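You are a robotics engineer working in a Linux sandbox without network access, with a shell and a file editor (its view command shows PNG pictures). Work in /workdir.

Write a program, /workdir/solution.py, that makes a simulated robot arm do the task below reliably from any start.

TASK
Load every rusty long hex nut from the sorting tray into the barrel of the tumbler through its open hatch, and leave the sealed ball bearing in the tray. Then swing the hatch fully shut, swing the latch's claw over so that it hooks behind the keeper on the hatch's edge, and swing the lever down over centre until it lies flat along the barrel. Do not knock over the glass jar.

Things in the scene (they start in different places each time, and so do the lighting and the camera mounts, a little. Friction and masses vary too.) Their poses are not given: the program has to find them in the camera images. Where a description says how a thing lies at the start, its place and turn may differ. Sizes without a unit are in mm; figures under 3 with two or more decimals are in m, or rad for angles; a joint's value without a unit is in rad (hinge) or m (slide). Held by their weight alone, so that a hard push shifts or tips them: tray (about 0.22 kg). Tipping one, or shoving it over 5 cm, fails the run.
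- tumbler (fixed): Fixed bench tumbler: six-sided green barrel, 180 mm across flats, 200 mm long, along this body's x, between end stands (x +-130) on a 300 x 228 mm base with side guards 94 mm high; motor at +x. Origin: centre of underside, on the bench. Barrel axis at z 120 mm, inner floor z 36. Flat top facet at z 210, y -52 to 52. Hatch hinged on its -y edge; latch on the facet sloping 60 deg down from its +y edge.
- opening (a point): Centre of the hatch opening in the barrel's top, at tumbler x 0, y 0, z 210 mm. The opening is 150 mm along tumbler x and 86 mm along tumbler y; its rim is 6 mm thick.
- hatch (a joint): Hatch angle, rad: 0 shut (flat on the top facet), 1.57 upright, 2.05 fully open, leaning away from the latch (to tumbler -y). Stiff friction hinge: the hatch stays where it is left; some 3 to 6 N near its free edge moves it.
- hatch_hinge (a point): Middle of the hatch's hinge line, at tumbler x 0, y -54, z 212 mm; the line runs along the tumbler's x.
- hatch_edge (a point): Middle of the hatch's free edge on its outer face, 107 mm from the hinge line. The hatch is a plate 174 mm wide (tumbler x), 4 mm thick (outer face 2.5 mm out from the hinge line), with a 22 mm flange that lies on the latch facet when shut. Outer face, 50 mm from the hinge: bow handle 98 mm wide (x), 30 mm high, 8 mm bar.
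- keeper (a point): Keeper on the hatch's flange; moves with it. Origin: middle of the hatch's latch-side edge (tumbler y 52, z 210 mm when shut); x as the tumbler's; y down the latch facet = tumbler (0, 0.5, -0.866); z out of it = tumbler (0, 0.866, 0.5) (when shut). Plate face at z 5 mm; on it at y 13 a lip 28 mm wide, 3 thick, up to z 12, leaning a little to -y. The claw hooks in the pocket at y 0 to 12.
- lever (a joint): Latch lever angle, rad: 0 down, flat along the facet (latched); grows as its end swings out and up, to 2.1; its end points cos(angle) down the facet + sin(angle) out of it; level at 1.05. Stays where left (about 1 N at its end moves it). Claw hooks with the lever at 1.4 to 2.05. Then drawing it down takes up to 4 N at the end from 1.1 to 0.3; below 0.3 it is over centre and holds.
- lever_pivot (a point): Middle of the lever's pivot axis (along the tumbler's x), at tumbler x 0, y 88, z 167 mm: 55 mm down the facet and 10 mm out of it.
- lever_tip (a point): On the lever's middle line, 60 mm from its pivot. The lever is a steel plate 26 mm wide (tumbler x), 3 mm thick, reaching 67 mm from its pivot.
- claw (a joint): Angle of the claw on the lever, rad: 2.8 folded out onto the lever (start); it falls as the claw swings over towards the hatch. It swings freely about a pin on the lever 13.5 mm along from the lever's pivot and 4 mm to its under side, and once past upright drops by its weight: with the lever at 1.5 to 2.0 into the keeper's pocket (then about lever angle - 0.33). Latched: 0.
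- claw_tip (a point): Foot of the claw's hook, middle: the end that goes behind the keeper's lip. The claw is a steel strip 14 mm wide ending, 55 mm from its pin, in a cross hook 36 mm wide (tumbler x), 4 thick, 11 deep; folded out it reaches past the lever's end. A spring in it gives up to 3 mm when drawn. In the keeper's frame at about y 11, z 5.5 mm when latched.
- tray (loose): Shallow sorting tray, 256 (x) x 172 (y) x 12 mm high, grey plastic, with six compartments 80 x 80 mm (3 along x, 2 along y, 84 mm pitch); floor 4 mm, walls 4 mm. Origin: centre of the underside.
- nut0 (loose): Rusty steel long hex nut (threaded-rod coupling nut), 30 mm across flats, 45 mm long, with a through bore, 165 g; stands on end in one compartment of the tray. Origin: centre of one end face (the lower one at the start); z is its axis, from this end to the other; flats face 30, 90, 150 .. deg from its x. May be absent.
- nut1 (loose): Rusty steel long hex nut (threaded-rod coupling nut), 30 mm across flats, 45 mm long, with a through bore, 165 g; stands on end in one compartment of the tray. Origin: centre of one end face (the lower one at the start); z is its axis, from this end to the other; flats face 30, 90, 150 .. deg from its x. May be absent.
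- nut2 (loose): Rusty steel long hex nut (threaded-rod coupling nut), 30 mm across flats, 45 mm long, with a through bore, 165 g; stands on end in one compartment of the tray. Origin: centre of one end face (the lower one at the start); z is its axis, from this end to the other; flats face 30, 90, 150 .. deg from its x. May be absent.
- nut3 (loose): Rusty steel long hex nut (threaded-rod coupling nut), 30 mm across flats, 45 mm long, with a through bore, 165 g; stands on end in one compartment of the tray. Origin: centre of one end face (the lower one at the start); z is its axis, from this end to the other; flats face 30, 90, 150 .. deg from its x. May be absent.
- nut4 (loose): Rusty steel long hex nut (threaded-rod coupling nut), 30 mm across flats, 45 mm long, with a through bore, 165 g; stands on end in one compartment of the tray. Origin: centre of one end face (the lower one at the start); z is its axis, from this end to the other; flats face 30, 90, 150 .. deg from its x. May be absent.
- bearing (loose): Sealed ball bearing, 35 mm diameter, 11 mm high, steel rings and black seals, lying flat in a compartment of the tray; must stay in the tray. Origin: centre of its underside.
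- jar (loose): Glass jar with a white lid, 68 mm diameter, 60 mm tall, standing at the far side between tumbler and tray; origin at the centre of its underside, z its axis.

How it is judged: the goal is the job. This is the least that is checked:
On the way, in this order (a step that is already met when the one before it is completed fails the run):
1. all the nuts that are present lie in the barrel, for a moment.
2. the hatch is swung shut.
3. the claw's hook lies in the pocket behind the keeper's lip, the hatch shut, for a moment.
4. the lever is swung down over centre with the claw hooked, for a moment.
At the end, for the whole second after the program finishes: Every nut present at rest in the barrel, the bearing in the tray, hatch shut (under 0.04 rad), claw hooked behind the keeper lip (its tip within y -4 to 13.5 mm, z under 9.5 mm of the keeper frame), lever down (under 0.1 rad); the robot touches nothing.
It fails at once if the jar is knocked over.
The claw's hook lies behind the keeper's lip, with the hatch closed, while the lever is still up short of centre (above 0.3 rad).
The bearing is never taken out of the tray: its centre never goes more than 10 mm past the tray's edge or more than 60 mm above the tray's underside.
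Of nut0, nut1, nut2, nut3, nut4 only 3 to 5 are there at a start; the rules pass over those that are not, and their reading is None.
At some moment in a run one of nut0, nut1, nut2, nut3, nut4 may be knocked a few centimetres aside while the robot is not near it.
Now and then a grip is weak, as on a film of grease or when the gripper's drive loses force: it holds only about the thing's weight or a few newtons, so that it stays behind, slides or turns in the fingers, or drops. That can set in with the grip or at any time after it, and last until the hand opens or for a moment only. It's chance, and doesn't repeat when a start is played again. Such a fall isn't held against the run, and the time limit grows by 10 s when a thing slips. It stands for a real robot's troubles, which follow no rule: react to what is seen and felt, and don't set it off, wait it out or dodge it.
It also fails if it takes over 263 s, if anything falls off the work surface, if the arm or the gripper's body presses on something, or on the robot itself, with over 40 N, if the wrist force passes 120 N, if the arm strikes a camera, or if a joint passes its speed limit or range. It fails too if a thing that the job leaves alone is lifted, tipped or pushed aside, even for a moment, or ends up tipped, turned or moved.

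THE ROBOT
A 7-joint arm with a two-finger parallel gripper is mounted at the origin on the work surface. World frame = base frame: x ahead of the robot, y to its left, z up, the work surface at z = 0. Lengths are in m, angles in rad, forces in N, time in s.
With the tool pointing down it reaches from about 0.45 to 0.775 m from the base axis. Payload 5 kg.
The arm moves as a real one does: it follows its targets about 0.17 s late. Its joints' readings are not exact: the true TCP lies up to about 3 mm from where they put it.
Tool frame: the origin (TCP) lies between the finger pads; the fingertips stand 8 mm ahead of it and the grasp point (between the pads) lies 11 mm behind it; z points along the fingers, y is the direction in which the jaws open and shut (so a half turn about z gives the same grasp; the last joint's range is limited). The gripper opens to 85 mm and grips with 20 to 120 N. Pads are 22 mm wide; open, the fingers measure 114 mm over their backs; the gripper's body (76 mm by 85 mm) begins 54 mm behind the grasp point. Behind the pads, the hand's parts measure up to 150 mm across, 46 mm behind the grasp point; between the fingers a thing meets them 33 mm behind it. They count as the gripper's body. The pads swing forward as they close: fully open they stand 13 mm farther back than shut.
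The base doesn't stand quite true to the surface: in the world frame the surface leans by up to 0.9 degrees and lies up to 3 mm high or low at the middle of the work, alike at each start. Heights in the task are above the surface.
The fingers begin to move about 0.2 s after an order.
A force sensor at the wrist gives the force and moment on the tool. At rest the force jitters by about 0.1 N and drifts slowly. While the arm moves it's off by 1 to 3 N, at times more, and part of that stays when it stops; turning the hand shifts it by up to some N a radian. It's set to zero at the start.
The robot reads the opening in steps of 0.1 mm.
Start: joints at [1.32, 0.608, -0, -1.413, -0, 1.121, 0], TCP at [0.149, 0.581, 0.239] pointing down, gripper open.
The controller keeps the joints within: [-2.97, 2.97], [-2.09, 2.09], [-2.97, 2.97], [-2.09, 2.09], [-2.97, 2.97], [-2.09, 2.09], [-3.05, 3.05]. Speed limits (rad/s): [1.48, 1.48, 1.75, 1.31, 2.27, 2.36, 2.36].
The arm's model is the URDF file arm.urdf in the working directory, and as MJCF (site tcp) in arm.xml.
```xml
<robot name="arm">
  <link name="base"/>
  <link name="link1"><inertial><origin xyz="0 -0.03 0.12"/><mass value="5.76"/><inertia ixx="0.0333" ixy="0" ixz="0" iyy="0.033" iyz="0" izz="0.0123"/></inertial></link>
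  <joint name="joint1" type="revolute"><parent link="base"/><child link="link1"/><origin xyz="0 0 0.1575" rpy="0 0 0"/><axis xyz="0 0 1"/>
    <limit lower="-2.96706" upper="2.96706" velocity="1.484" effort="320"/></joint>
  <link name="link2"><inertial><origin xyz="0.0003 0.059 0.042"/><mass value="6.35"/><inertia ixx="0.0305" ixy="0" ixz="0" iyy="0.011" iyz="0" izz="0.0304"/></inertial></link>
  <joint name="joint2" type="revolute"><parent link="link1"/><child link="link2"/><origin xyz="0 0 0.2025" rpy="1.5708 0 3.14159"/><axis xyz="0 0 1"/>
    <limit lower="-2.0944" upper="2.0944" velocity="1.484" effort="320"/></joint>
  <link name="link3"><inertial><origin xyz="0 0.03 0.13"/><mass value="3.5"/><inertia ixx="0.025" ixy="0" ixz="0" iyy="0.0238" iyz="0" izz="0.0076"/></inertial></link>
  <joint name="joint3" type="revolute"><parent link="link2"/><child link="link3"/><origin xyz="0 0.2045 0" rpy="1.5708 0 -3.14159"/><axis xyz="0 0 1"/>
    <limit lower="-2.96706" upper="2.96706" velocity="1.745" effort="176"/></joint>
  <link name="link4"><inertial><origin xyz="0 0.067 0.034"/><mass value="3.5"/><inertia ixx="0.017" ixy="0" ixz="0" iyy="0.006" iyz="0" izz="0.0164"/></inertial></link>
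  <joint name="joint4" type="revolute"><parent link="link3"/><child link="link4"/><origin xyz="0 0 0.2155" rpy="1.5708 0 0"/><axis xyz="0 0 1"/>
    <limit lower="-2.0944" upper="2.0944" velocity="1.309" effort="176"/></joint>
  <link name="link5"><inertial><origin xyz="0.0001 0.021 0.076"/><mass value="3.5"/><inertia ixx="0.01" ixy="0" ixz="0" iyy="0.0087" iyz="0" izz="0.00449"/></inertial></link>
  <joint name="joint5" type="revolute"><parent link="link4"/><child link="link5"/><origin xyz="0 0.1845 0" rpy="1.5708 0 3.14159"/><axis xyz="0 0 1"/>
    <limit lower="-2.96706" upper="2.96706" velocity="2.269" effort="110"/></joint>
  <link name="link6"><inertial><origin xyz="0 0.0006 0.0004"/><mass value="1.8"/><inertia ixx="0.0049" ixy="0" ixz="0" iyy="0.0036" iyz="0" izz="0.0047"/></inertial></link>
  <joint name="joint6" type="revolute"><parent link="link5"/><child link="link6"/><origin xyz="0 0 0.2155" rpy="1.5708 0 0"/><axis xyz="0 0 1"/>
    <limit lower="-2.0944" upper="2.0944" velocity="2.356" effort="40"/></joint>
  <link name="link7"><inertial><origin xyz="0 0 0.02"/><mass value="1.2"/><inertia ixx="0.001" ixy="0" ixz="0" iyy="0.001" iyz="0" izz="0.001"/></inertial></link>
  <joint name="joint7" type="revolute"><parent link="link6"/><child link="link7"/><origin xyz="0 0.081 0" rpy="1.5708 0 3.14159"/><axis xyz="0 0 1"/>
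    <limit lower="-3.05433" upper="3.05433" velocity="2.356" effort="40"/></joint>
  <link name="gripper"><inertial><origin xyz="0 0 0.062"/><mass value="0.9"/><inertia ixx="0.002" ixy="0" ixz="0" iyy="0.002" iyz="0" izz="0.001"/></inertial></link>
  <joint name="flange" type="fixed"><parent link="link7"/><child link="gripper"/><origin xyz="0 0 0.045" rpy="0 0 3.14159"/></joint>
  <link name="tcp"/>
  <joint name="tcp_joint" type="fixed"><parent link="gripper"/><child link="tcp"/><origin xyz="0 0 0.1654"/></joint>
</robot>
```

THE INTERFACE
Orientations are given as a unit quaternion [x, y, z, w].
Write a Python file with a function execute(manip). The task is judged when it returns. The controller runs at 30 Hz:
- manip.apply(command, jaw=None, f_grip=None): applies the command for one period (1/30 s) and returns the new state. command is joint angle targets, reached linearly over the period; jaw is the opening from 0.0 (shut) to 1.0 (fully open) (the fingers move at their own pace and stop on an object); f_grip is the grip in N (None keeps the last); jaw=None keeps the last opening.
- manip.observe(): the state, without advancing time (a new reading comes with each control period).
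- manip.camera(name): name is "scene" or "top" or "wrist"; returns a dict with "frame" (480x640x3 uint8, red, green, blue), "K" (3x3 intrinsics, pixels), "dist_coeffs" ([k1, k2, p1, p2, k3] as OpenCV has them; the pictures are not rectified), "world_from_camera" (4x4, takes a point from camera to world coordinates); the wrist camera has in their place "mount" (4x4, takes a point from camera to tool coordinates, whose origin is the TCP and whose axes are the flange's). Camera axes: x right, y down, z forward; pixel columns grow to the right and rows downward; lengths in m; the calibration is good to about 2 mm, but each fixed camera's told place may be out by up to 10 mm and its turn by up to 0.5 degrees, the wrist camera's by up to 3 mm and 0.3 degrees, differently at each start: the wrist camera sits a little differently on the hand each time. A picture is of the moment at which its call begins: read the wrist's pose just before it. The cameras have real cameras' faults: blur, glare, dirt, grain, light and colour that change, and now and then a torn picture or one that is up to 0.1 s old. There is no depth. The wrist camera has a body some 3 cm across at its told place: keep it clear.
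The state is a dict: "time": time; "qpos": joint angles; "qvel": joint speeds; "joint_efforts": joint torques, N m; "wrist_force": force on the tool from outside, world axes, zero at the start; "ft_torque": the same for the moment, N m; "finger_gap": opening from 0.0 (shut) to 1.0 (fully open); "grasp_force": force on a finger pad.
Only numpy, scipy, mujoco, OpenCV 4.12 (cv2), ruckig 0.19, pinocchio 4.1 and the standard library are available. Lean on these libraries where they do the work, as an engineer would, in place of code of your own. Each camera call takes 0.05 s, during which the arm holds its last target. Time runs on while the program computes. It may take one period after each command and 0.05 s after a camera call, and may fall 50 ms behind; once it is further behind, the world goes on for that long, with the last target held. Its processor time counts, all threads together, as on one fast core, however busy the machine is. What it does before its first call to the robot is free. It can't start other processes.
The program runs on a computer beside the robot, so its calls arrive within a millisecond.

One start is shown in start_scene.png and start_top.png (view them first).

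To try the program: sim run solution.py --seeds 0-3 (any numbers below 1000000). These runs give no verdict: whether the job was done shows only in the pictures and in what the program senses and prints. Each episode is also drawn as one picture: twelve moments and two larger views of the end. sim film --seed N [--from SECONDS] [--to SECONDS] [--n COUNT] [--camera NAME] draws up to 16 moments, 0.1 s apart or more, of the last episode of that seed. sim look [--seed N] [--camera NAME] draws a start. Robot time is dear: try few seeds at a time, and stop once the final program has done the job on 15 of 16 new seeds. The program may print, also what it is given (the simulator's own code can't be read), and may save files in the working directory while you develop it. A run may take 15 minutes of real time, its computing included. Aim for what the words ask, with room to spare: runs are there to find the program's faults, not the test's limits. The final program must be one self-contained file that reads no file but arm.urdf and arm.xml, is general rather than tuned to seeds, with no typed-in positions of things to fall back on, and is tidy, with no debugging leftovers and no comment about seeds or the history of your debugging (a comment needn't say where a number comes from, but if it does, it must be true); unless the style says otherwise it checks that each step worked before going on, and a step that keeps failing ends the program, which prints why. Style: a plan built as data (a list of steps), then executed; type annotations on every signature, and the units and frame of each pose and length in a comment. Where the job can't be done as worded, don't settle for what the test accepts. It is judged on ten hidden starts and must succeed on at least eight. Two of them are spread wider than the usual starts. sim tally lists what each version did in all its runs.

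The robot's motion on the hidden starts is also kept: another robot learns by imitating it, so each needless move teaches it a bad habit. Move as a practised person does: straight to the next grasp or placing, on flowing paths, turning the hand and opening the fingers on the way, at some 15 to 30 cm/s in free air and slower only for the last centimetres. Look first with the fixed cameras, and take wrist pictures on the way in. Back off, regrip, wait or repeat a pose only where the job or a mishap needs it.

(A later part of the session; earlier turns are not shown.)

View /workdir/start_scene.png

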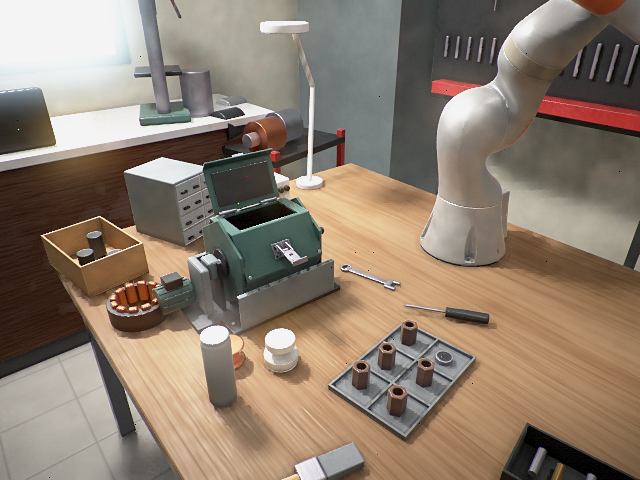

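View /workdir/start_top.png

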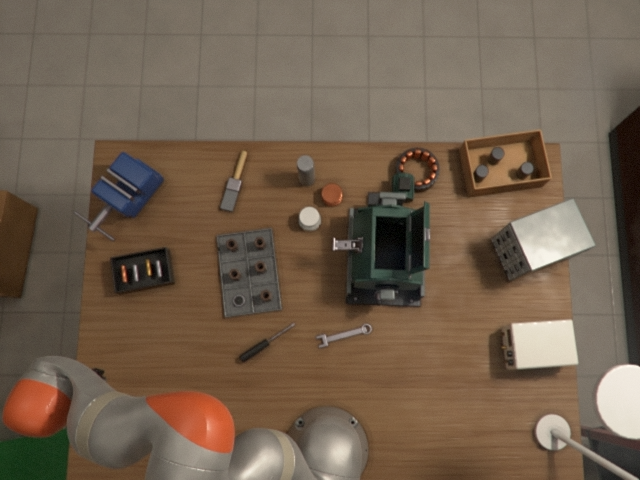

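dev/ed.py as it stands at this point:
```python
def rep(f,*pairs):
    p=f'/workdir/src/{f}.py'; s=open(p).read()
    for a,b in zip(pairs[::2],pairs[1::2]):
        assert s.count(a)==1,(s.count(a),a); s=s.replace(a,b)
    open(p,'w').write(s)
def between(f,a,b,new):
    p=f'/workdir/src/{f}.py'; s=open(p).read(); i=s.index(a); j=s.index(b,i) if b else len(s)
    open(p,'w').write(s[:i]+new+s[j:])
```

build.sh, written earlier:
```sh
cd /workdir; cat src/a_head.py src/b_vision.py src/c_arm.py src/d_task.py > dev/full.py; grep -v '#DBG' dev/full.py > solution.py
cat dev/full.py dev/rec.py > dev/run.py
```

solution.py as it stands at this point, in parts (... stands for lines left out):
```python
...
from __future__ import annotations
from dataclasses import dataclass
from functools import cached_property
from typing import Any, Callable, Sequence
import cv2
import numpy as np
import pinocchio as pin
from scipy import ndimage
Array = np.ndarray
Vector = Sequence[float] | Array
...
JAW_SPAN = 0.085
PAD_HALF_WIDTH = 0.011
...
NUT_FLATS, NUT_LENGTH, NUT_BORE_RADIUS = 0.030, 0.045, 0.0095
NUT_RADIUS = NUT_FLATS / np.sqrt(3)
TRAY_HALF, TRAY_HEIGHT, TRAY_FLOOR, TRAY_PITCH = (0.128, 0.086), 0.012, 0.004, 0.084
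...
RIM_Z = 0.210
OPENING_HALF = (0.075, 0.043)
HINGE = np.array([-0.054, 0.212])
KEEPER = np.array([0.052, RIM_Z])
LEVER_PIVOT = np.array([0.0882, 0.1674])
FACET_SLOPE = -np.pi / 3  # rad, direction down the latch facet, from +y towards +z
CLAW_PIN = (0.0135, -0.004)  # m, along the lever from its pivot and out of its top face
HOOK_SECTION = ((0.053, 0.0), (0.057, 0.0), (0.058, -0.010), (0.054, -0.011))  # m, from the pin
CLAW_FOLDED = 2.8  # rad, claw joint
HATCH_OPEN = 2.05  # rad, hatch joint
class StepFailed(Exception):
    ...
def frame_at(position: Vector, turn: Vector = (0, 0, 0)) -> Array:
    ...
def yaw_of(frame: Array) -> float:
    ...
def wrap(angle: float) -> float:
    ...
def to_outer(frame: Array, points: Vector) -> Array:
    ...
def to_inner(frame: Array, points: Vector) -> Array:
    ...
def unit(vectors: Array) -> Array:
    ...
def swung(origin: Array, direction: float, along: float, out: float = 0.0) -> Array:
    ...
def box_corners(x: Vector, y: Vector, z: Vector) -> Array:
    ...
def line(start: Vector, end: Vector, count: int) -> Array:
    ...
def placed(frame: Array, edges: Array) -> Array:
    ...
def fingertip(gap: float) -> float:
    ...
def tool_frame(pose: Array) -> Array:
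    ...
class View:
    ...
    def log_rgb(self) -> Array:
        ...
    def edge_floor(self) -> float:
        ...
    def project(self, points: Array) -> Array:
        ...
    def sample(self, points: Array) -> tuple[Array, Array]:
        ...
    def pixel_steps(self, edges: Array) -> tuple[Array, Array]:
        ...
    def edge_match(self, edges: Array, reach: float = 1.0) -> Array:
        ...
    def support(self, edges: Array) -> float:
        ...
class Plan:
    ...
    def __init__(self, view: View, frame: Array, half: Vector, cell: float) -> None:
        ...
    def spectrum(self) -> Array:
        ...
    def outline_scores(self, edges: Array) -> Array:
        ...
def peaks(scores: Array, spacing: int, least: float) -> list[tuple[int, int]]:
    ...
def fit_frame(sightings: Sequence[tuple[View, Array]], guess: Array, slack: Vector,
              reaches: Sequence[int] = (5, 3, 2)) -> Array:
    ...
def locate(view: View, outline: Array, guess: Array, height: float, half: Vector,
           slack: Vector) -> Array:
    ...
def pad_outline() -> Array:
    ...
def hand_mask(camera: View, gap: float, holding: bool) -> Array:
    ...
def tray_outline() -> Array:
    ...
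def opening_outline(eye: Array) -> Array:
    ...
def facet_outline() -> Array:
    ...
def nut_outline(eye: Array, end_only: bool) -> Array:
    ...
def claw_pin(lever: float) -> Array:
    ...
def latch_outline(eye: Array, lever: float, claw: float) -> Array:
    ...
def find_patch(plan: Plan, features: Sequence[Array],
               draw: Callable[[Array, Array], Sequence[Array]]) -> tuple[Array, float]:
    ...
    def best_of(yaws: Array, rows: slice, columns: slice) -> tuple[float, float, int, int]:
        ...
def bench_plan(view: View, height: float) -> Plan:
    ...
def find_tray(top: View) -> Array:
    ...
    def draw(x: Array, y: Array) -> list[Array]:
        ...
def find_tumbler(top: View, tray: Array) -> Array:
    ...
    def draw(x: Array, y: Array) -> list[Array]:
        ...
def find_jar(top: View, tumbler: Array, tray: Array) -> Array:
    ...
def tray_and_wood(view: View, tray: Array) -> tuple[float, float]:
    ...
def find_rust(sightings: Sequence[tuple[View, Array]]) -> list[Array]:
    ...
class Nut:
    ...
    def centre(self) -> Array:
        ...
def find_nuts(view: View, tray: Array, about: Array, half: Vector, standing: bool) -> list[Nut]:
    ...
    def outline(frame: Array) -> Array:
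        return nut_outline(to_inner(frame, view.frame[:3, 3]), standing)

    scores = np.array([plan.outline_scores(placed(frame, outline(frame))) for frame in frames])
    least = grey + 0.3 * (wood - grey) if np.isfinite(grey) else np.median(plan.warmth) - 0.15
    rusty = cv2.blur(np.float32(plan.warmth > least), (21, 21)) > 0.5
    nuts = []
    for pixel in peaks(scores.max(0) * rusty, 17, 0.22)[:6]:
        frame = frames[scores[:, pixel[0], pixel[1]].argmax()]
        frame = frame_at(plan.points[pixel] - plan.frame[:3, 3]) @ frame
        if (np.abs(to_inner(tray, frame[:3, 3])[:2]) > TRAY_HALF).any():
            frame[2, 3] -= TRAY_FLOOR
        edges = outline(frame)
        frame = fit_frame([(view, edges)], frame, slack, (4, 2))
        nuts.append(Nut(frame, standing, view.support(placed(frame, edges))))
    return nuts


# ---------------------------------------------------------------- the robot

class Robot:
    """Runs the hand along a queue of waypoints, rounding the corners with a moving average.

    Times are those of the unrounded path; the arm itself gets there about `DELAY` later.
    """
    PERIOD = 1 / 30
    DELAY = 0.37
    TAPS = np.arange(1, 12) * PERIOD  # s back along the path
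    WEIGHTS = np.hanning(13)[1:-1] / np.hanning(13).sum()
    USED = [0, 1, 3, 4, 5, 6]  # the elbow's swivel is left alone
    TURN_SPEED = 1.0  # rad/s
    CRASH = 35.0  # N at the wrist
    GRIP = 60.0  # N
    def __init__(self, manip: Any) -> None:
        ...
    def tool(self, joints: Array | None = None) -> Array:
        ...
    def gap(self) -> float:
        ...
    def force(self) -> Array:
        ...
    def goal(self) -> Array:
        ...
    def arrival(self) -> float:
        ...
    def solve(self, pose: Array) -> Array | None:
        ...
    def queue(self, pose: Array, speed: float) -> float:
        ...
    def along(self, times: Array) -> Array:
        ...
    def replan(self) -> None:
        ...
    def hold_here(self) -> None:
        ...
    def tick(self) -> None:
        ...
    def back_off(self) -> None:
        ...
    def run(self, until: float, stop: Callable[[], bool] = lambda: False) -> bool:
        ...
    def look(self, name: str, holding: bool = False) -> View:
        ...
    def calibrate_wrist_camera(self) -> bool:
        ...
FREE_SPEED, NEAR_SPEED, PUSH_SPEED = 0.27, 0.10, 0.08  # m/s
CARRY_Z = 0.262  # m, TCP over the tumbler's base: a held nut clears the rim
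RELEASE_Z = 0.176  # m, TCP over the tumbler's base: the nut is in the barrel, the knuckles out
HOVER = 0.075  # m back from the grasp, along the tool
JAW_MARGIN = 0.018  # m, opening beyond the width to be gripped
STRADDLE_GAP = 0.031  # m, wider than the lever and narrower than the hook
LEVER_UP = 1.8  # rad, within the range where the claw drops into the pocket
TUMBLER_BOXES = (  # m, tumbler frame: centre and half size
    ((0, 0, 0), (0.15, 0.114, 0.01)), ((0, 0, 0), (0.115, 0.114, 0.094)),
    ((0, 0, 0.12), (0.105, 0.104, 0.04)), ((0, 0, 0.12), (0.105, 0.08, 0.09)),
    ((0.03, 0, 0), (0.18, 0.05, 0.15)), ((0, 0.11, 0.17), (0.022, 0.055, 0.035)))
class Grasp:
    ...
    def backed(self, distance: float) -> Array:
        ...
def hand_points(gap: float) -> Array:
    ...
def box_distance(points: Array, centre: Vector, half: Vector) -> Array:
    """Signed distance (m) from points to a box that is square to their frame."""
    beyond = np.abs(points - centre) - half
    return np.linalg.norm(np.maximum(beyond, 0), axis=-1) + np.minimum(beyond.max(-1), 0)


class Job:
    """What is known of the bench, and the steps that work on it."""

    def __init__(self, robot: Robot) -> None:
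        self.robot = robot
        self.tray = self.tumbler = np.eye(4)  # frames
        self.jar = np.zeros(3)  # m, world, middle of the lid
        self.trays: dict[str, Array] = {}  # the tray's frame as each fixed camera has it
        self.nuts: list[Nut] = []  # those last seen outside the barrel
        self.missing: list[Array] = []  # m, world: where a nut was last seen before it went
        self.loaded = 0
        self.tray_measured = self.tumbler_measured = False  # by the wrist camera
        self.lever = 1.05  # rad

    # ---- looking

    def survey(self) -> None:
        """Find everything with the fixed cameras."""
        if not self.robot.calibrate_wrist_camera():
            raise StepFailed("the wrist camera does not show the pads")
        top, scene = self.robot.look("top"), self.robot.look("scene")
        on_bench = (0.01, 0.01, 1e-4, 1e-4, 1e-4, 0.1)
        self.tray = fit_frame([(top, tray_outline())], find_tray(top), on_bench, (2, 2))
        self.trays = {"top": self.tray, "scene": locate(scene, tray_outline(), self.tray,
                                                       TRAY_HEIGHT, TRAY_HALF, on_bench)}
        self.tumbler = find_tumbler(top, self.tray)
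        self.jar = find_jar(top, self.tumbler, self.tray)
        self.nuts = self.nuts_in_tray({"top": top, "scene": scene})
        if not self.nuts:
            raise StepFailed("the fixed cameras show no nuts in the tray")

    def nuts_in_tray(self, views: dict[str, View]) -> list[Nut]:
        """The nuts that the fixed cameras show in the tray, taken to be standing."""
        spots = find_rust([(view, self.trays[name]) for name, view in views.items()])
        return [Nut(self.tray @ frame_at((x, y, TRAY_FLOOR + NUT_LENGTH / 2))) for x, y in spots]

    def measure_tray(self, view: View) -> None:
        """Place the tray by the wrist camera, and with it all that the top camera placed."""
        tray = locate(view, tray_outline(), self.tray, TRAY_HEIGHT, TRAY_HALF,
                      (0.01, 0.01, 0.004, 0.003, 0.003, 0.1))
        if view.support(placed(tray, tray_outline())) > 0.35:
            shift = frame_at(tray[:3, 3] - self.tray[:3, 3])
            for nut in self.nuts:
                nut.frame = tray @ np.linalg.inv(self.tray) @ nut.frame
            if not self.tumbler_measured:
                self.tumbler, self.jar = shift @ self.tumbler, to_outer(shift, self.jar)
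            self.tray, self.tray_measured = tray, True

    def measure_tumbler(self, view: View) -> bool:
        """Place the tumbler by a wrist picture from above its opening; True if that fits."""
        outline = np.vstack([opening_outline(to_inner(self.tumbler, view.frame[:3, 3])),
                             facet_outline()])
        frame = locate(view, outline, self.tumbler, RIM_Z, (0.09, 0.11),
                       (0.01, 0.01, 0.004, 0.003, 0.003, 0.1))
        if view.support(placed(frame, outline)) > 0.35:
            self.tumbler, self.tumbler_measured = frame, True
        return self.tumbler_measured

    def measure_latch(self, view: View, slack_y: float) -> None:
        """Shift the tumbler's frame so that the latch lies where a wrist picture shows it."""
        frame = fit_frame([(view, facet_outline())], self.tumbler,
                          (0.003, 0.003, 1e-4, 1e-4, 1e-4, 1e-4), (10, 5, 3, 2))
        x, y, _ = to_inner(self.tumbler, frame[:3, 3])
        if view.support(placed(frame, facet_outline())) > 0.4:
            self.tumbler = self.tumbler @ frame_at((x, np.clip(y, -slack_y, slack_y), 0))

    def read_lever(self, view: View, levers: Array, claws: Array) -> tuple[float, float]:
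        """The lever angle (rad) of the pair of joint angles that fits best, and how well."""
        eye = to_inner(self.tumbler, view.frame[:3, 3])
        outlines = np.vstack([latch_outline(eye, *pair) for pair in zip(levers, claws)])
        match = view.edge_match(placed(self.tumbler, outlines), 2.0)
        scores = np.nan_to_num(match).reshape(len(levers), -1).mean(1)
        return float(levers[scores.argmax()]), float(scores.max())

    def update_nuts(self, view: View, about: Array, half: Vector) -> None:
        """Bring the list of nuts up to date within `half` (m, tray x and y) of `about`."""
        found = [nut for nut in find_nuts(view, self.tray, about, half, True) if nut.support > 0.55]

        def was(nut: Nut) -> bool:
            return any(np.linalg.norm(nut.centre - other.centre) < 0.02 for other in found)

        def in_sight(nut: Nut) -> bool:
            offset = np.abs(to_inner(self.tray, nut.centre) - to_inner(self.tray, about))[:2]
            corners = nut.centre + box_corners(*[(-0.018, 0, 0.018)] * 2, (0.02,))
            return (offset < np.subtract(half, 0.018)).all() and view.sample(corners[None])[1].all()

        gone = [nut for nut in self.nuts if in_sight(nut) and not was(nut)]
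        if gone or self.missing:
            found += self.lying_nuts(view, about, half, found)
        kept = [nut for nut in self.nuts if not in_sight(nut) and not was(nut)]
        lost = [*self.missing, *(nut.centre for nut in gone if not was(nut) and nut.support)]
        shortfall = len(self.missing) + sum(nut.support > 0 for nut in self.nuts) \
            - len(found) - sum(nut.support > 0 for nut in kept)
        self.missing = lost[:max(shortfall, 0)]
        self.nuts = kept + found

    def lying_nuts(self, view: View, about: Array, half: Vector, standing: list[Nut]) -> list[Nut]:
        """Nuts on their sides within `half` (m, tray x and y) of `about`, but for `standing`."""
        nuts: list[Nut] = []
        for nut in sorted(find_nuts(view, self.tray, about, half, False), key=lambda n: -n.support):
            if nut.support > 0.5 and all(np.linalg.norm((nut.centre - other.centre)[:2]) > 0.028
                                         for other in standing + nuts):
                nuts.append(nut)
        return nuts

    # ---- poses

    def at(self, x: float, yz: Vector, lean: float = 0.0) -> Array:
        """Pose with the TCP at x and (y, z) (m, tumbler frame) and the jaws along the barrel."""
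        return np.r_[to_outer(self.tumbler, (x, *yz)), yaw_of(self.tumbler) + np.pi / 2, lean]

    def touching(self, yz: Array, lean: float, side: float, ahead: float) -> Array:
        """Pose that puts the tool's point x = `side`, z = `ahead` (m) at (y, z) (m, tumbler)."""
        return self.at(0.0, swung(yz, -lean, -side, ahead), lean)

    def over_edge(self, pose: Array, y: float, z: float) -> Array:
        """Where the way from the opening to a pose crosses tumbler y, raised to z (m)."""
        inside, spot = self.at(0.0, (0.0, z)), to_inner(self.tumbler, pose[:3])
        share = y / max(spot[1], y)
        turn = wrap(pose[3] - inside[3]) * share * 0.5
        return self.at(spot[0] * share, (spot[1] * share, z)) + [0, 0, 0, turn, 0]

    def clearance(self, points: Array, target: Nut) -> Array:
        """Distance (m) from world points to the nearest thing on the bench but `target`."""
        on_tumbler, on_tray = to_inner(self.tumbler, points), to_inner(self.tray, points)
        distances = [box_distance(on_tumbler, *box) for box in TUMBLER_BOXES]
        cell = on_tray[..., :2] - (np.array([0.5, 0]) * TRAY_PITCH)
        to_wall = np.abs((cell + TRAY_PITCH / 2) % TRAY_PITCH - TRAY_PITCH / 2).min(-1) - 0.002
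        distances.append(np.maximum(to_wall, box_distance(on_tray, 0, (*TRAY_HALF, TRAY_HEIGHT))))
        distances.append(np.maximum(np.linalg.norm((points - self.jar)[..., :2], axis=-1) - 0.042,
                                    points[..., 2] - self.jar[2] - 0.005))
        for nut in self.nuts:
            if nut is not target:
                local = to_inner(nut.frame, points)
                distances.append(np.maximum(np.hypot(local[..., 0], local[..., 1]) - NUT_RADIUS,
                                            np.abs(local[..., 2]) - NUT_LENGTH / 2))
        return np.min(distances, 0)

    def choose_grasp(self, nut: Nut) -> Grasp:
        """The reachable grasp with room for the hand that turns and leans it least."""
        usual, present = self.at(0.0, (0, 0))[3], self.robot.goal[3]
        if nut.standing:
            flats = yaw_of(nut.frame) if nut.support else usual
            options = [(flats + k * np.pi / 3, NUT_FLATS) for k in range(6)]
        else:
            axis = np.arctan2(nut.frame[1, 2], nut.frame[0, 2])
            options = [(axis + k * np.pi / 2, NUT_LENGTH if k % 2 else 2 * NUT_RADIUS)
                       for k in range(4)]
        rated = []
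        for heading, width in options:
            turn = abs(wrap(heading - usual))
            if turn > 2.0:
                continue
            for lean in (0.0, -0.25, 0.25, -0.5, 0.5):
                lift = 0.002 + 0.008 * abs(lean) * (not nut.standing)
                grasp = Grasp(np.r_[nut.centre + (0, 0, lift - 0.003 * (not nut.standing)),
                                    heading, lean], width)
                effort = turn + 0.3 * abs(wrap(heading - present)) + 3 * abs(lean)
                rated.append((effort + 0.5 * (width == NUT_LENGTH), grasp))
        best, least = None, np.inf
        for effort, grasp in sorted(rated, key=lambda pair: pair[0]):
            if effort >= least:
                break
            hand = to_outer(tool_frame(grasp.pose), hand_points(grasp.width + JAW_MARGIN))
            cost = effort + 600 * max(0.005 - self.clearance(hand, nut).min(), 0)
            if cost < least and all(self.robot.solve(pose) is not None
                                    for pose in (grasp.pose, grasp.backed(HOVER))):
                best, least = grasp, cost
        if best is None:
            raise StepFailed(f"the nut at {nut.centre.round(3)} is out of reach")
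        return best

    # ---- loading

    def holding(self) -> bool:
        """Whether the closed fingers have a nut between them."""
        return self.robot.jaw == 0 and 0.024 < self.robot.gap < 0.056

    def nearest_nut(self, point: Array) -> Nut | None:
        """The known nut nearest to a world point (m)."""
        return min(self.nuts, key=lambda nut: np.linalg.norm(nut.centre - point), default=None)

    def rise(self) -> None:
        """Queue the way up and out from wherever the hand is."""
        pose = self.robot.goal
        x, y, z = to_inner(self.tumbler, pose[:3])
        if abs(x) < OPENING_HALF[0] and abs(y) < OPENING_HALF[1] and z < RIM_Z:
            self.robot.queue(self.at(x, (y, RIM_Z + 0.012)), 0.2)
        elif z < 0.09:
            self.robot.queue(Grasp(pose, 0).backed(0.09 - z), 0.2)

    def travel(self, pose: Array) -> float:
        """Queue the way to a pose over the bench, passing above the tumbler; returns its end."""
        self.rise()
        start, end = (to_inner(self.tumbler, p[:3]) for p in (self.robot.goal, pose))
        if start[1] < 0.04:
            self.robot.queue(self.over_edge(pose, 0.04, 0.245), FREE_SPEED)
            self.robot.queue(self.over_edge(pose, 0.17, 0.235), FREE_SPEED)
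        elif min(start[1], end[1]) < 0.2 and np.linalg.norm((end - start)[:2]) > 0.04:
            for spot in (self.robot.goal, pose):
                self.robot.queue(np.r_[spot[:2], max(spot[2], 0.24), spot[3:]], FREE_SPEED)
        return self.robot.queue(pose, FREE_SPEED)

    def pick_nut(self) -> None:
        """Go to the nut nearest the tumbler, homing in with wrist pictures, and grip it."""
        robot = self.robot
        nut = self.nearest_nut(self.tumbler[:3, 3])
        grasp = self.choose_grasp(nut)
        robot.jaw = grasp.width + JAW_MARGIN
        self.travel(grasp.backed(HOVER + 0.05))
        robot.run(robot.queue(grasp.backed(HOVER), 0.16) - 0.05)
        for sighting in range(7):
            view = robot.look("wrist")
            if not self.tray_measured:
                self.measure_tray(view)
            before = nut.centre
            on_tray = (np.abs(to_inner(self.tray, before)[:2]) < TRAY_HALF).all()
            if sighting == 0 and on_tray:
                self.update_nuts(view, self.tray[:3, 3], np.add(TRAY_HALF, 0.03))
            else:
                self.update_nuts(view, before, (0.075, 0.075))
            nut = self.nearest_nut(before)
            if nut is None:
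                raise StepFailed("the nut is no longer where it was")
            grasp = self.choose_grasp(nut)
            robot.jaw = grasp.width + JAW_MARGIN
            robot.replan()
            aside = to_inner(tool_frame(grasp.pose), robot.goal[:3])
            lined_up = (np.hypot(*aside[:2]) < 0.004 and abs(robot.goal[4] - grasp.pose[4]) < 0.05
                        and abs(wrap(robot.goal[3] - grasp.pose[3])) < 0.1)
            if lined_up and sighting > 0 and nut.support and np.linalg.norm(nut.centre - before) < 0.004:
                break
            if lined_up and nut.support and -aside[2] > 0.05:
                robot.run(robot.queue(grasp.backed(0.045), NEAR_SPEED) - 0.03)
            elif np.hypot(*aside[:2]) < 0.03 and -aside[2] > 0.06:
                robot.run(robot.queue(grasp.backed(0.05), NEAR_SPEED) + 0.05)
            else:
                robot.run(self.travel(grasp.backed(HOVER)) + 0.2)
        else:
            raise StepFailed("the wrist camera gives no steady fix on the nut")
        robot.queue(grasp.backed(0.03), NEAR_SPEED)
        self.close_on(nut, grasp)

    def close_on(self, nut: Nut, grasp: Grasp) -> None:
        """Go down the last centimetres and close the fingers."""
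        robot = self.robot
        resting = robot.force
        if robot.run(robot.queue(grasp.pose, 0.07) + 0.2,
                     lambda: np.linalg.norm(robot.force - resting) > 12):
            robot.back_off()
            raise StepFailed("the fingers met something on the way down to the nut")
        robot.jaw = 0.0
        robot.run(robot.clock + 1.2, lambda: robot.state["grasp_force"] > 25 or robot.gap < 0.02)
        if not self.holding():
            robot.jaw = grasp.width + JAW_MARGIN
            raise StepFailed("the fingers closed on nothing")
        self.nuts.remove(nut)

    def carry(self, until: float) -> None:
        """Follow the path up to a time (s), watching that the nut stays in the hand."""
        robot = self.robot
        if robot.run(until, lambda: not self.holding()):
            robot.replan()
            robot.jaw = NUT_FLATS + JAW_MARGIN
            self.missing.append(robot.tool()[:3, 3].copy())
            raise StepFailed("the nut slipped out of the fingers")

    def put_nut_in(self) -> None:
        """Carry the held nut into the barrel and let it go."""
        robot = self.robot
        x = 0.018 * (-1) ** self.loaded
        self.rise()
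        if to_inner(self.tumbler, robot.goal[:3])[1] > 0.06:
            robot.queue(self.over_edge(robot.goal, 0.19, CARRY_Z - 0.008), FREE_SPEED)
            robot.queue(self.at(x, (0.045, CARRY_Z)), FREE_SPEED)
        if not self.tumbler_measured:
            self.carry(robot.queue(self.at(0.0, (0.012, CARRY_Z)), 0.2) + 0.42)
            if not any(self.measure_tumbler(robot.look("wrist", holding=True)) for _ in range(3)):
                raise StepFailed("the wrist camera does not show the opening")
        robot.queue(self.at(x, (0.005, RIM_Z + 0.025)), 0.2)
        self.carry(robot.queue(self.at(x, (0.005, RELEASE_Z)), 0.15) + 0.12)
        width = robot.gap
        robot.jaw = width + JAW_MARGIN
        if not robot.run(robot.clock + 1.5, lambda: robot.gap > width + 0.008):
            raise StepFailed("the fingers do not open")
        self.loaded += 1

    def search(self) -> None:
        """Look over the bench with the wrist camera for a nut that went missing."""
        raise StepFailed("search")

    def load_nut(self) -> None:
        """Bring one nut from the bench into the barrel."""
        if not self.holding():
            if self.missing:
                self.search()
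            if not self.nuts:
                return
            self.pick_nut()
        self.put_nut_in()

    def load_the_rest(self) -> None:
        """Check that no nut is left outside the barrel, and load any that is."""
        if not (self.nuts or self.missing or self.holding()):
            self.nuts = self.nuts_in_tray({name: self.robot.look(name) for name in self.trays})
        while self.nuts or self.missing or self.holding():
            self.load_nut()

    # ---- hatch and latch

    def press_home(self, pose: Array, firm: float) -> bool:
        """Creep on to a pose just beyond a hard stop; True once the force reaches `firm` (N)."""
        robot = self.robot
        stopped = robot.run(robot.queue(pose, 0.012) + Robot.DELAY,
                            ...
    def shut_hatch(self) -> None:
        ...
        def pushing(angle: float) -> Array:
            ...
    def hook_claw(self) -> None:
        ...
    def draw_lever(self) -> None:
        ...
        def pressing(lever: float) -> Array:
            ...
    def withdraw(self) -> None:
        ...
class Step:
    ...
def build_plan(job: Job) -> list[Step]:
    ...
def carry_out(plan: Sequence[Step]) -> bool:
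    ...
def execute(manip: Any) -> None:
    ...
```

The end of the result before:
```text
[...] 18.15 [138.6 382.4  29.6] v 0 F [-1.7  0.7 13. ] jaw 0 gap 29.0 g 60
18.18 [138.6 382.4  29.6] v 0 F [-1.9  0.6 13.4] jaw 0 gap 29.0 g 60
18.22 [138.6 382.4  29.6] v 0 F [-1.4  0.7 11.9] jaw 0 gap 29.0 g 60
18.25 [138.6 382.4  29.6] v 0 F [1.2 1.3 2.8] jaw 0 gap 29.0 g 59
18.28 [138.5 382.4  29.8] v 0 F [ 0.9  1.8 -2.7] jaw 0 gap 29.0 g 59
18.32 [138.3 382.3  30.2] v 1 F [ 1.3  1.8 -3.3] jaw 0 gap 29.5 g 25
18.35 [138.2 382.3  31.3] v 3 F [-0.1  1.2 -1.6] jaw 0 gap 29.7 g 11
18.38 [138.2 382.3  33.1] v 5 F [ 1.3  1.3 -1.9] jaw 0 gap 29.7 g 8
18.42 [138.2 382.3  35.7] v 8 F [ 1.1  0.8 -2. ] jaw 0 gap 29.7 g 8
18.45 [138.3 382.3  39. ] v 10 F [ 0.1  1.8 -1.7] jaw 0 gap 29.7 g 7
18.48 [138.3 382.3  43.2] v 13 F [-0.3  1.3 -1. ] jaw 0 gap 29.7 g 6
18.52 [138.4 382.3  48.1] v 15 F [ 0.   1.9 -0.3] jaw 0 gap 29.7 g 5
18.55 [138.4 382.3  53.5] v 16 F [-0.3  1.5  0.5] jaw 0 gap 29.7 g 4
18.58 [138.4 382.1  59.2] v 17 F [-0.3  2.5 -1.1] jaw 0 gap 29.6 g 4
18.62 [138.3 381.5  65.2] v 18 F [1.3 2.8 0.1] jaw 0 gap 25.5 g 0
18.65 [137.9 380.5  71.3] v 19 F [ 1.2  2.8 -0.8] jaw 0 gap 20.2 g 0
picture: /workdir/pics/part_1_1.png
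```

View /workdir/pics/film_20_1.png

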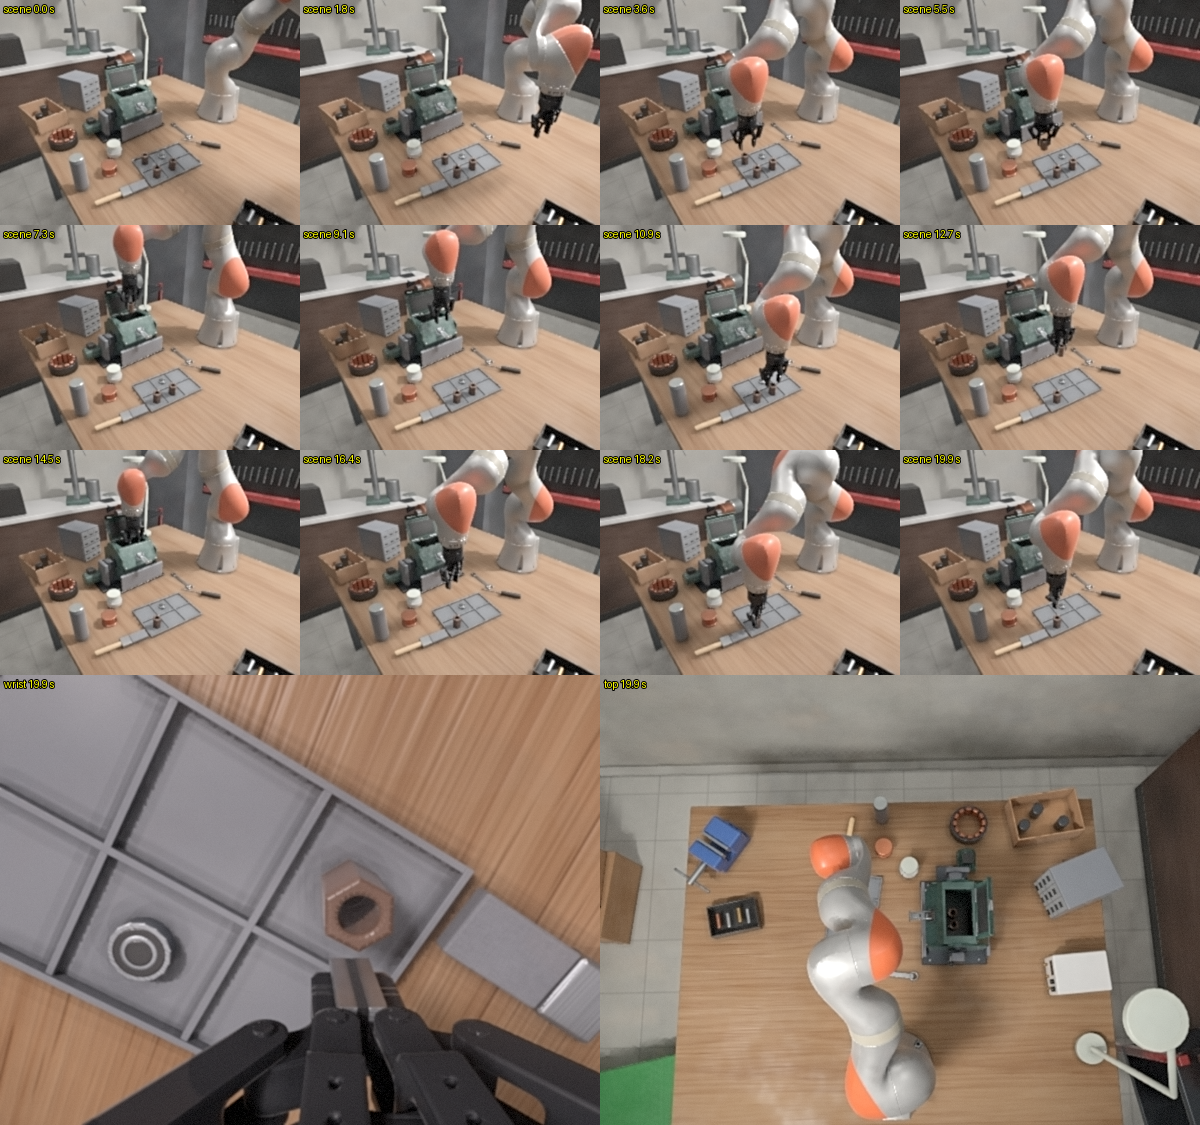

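```bash
cd /workdir; python - <<'E'
import sys; sys.path.insert(0,'dev')
from ed import *
between('d_task','    def update_nuts','    # ---- poses','''    def update_nuts(self, view: View, about: Array, half: Vector) -> None:
        """Bring the list of nuts up to date within `half` (m, tray x and y) of `about`."""
        def apart(one: Nut, other: Nut) -> float:
            return float(np.linalg.norm((one.centre - other.centre)[:2]))

        def unaccounted() -> list[Nut]:
            return [nut for nut in self.nuts if all(apart(nut, other) > 0.02 for other in found)]

        def in_sight(nut: Nut) -> bool:
            offset = np.abs(to_inner(self.tray, nut.centre) - to_inner(self.tray, about))[:2]
            return (offset < np.subtract(half, 0.018)).all() and view.sample(nut.centre[None, None])[1].all()

        standing = find_nuts(view, self.tray, about, half, True)
        found = distinct(standing)
        if self.missing or any(map(in_sight, unaccounted())):
            found = distinct(standing + find_nuts(view, self.tray, about, half, False))
        kept = unaccounted()
        for nut in found:
            moved = min(kept, key=lambda other: apart(nut, other), default=None)
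            if (moved and apart(nut, moved) < 0.09 and len(kept) + len(found) > self.outside
                    and all(apart(nut, other) > 0.02 for other in self.nuts)):
                kept.remove(moved)
        self.nuts = kept + found
        print(f"{self.robot.state['time']:.1f} nuts", [(*(1000 * n.centre).round().astype(int).tolist(), 'LS'[n.standing], round(n.support, 2)) for n in found], len(kept))  #DBG

''')
rep('d_task','''        self.missing: list[Array] = []  # m, world: where a nut was last seen before it went
        self.loaded = 0
''','''        self.outside = self.loaded = 0  # nuts still to load, and loaded
        self.lost_at = np.zeros(3)  # m, world: where the last nut to go missing was
''','''    # ---- looking
''','''    @property
    def missing(self) -> bool:
        """Whether a nut is outside the barrel at an unknown place."""
        return self.outside > len(self.nuts) + self.holding()

    # ---- looking
''','''        if not self.nuts:
            raise StepFailed("the fixed''','''        self.outside = len(self.nuts)
        if not self.nuts:
            raise StepFailed("the fixed''','''            self.missing.append(robot.tool()[:3, 3].copy())
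''','''            self.lost_at = robot.tool()[:3, 3]
''','''        self.loaded += 1
''','''        self.count_loaded()
''')
between('d_task','        for sighting in range(7):','            grasp = self.choose_grasp(nut)\n            robot.jaw','''        misses = 0
        for sighting in range(9):
            view = robot.look("wrist")
            if not self.tray_measured:
                self.measure_tray(view)
            known, before = nut, nut.centre
            if sighting == 0 and (np.abs(to_inner(self.tray, before)[:2]) < TRAY_HALF).all():
                self.update_nuts(view, self.tray[:3, 3], np.add(TRAY_HALF, 0.03))
            else:
                self.update_nuts(view, before, (0.09, 0.09))
            nut = self.nearest_nut(before)
            if nut is known:
                misses += 1
                if misses == 3:
                    self.nuts.remove(nut)
                    self.lost_at = before
                    raise StepFailed("the nut is no longer where it was")
                robot.run(robot.clock + 0.2)
                continue
''')
between('d_task','    def search(self)','    # ---- hatch','''    def count_loaded(self) -> None:
        """Note that one more nut is in the barrel."""
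        self.loaded, self.outside = self.loaded + 1, max(self.outside - 1, 0)

    def search(self) -> None:
        """Look over the bench with the wrist camera, outwards from where a nut went missing."""
        robot = self.robot
        x, y, z = to_inner(self.tumbler, self.lost_at)
        if abs(x) < 0.04 and abs(y) < 0.02 and z < CARRY_Z - 0.005:
            print("It fell from inside the opening, so it is in the barrel.")
            self.count_loaded()
            return
        low = z < 0.12 and y > 0.2
        y = max(y - 0.05 * (not low), 0.13)
        looks = [(x, y, 0.14)] * int(low) + [(x + dx, max(y + dy, 0.06), 0.26) for dx, dy in (
            (0, 0), (0, 0.15), (-0.17, 0.1), (-0.17, -0.1), (0.15, -0.1), (0.15, 0.1), (0, 0.3))]
        for x, *yz in looks:
            pose = self.at(x, yz)
            pose[3] = robot.goal[3] if yz[1] < 0.2 else pose[3]
            pose[:2] = unit(pose[:2]) * np.clip(np.linalg.norm(pose[:2]), 0.42, 0.72)
            robot.run(self.travel(pose) + 0.4)
            self.update_nuts(robot.look("wrist"), pose[:3], (0.1 + pose[2] * 0.6, 0.06 + pose[2] * 0.6))
            if not self.missing:
                return
        if to_inner(self.tumbler, self.lost_at)[1] > 0.12:
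            raise StepFailed("a nut is nowhere to be seen")
        print("It fell at the opening and is nowhere on the bench, so it is taken to be in the barrel.")
        self.count_loaded()

    def load_nut(self) -> None:
        """Bring one nut from the bench into the barrel."""
        loaded = self.loaded
        if self.missing and not self.holding():
            self.search()
        if self.loaded == loaded and self.nuts and not self.holding():
            self.pick_nut()
        if self.holding():
            self.put_nut_in()

    def load_the_rest(self) -> None:
        """Check that no nut is left outside the barrel, and load any that is."""
        if not (self.nuts or self.outside):
            self.nuts = self.nuts_in_tray({name: self.robot.look(name) for name in self.trays})
        while self.nuts or self.outside or self.holding():
            self.load_nut()

''')
between('b_vision','        nuts.append(Nut(frame, standing',None,'''        nuts.append(Nut(frame, standing, view.support(placed(frame, edges))))
    return nuts


def distinct(candidates: Sequence[Nut]) -> list[Nut]:
    """The well-matched candidates, leaving out any that would overlap a better one."""
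    nuts: list[Nut] = []
    for nut in sorted(candidates, key=lambda candidate: -candidate.support):
        if nut.support > 0.55 and all(np.linalg.norm((nut.centre - other.centre)[:2]) > 0.027
                                      for other in nuts):
            nuts.append(nut)
    return nuts


''')
rep('b_vision','[:6]:','[:8]:')
E
sh dev/build.sh; sim run dev/run.py --seeds 1-2
```

```text
seed 1: ran (26.38 s, 0.2 s of it while the program computed)
  peaks (forces smoothed over 0.04 s; joint_speed as a share of its limit): {'wrist_N': 46.53, 'joint_speed': 0.38}
  printed:
    tray [ 0.01  -0.02  -0.002] 0.8994758725166321
    3.1 nuts [(617, 82, 24, 'S', 0.8), (545, 181, 24, 'S', 0.77), (627, 173, 24, 'S', 0.72)] 0
    3.7 nuts [(618, 82, 24, 'S', 0.86), (546, 181, 24, 'S', 0.81)] 1
    4.9 grip 0.02901744730679157 59.91914698854089 [0.618 0.082 0.026 1.017 0.   ]
    tumbler [ 1.855  1.265 -1.01 ] [-0.001 -0.001  1.   ] [ 0.489 -0.21  -0.003] 0.7368361949920654
    8.1 loaded
    10.2 nuts [(546, 181, 24, 'S', 0.71), (627, 174, 24, 'S', 0.71)] 0
    10.5 nuts [(628, 173, 24, 'S', 0.83), (547, 180, 24, 'S', 0.83)] 0
    11.7 grip 0.02901744730679157 58.87493281625211 [0.547 0.18  0.026 1.469 0.   ]
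    14.6 loaded
    16.7 nuts [(627, 173, 24, 'S', 0.7)] 0
    17.0 nuts [(627, 172, 24, 'S', 0.83)] 0
    18.2 grip 0.02901744730679157 59.79291288647801 [0.627 0.172 0.026 1.98  0.   ]
    21.1 loaded
    24.6 press True [-2.559  0.993 20.758] [  0.083  29.79  223.197]
    latch [ 1.35   0.843 -0.004] 0.6990944743156433
    hook the claw behind the keeper: the hand ran into something
    Stopped: could not hook the claw behind the keeper in 1 tries.
    r_21971554
seed 2: ran (37.88 s, 0.17 s of it while the program computed)
  peaks (forces smoothed over 0.04 s; joint_speed as a share of its limit): {'wrist_N': 41.67, 'joint_speed': 0.41}
  printed:
    tray [-0.016 -0.    -0.001] 0.8763484358787537
    2.8 nuts [(573, 113, 25, 'S', 0.85), (403, 187, 25, 'S', 0.8), (493, 107, 25, 'S', 0.8), (491, 191, 25, 'S', 0.79), (576, 201, 25, 'S', 0.78)] 0
    3.2 nuts [(494, 106, 25, 'S', 0.82), (573, 113, 25, 'S', 0.81)] 3
    4.4 grip 0.02901744730679157 57.69328369293362 [0.494 0.106 0.027 1.642 0.   ]
    tumbler [ 4.359 -1.385 -1.125] [-0.  0.  1.] [ 0.531 -0.16  -0.003] 0.7223334312438965
    7.6 loaded
    9.2 nuts [(575, 204, 25, 'S', 0.83), (491, 193, 25, 'S', 0.78), (573, 114, 25, 'S', 0.78)] 1
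    9.6 nuts [(491, 191, 25, 'S', 0.9), (575, 202, 25, 'S', 0.88), (573, 113, 26, 'S', 0.82)] 1
    10.7 grip 0.02901744730679157 58.96422665566206 [0.573 0.113 0.028 1.23  0.   ]
    13.3 loaded
    15.2 nuts [(403, 187, 25, 'S', 0.81), (575, 202, 25, 'S', 0.76), (491, 192, 25, 'S', 0.7)] 0
    15.6 nuts [(575, 201, 25, 'S', 0.85), (404, 187, 25, 'S', 0.81), (491, 191, 25, 'S', 0.77)] 0
    16.7 grip 0.02901744730679157 58.25667107332265 [0.491 0.191 0.027 1.437 0.   ]
    19.5 loaded
    21.4 nuts [(403, 187, 25, 'S', 0.75), (575, 202, 25, 'S', 0.74)] 0
    21.8 nuts [(575, 201, 25, 'S', 0.85)] 1
    22.9 grip 0.02901744730679157 59.82487983070314 [0.575 0.201 0.027 1.84  0.   ]
    25.7 loaded
    27.6 nuts [] 1
    27.9 nuts [(404, 187, 25, 'S', 0.78)] 0
    29.3 grip 0.02901744730679157 56.755851935595274 [0.404 0.187 0.027 1.228 0.   ]
    load nut 5: the hand ran into something
    32.6 loaded
    36.1 press True [-1.899  0.101 16.303] [  0.053  29.811 223.155]
    latch [-0.956  0.632 -0.002] 0.6036578416824341
    hook the claw behind the keeper: the hand ran into something
    Stopped: could not hook the claw behind the keeper in 1 tries.
    r_21976236
seed 1 drawn, picture: /workdir/pics/film_22_1.png
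seed 2 drawn, picture: /workdir/pics/film_22_2.png
2 run
```

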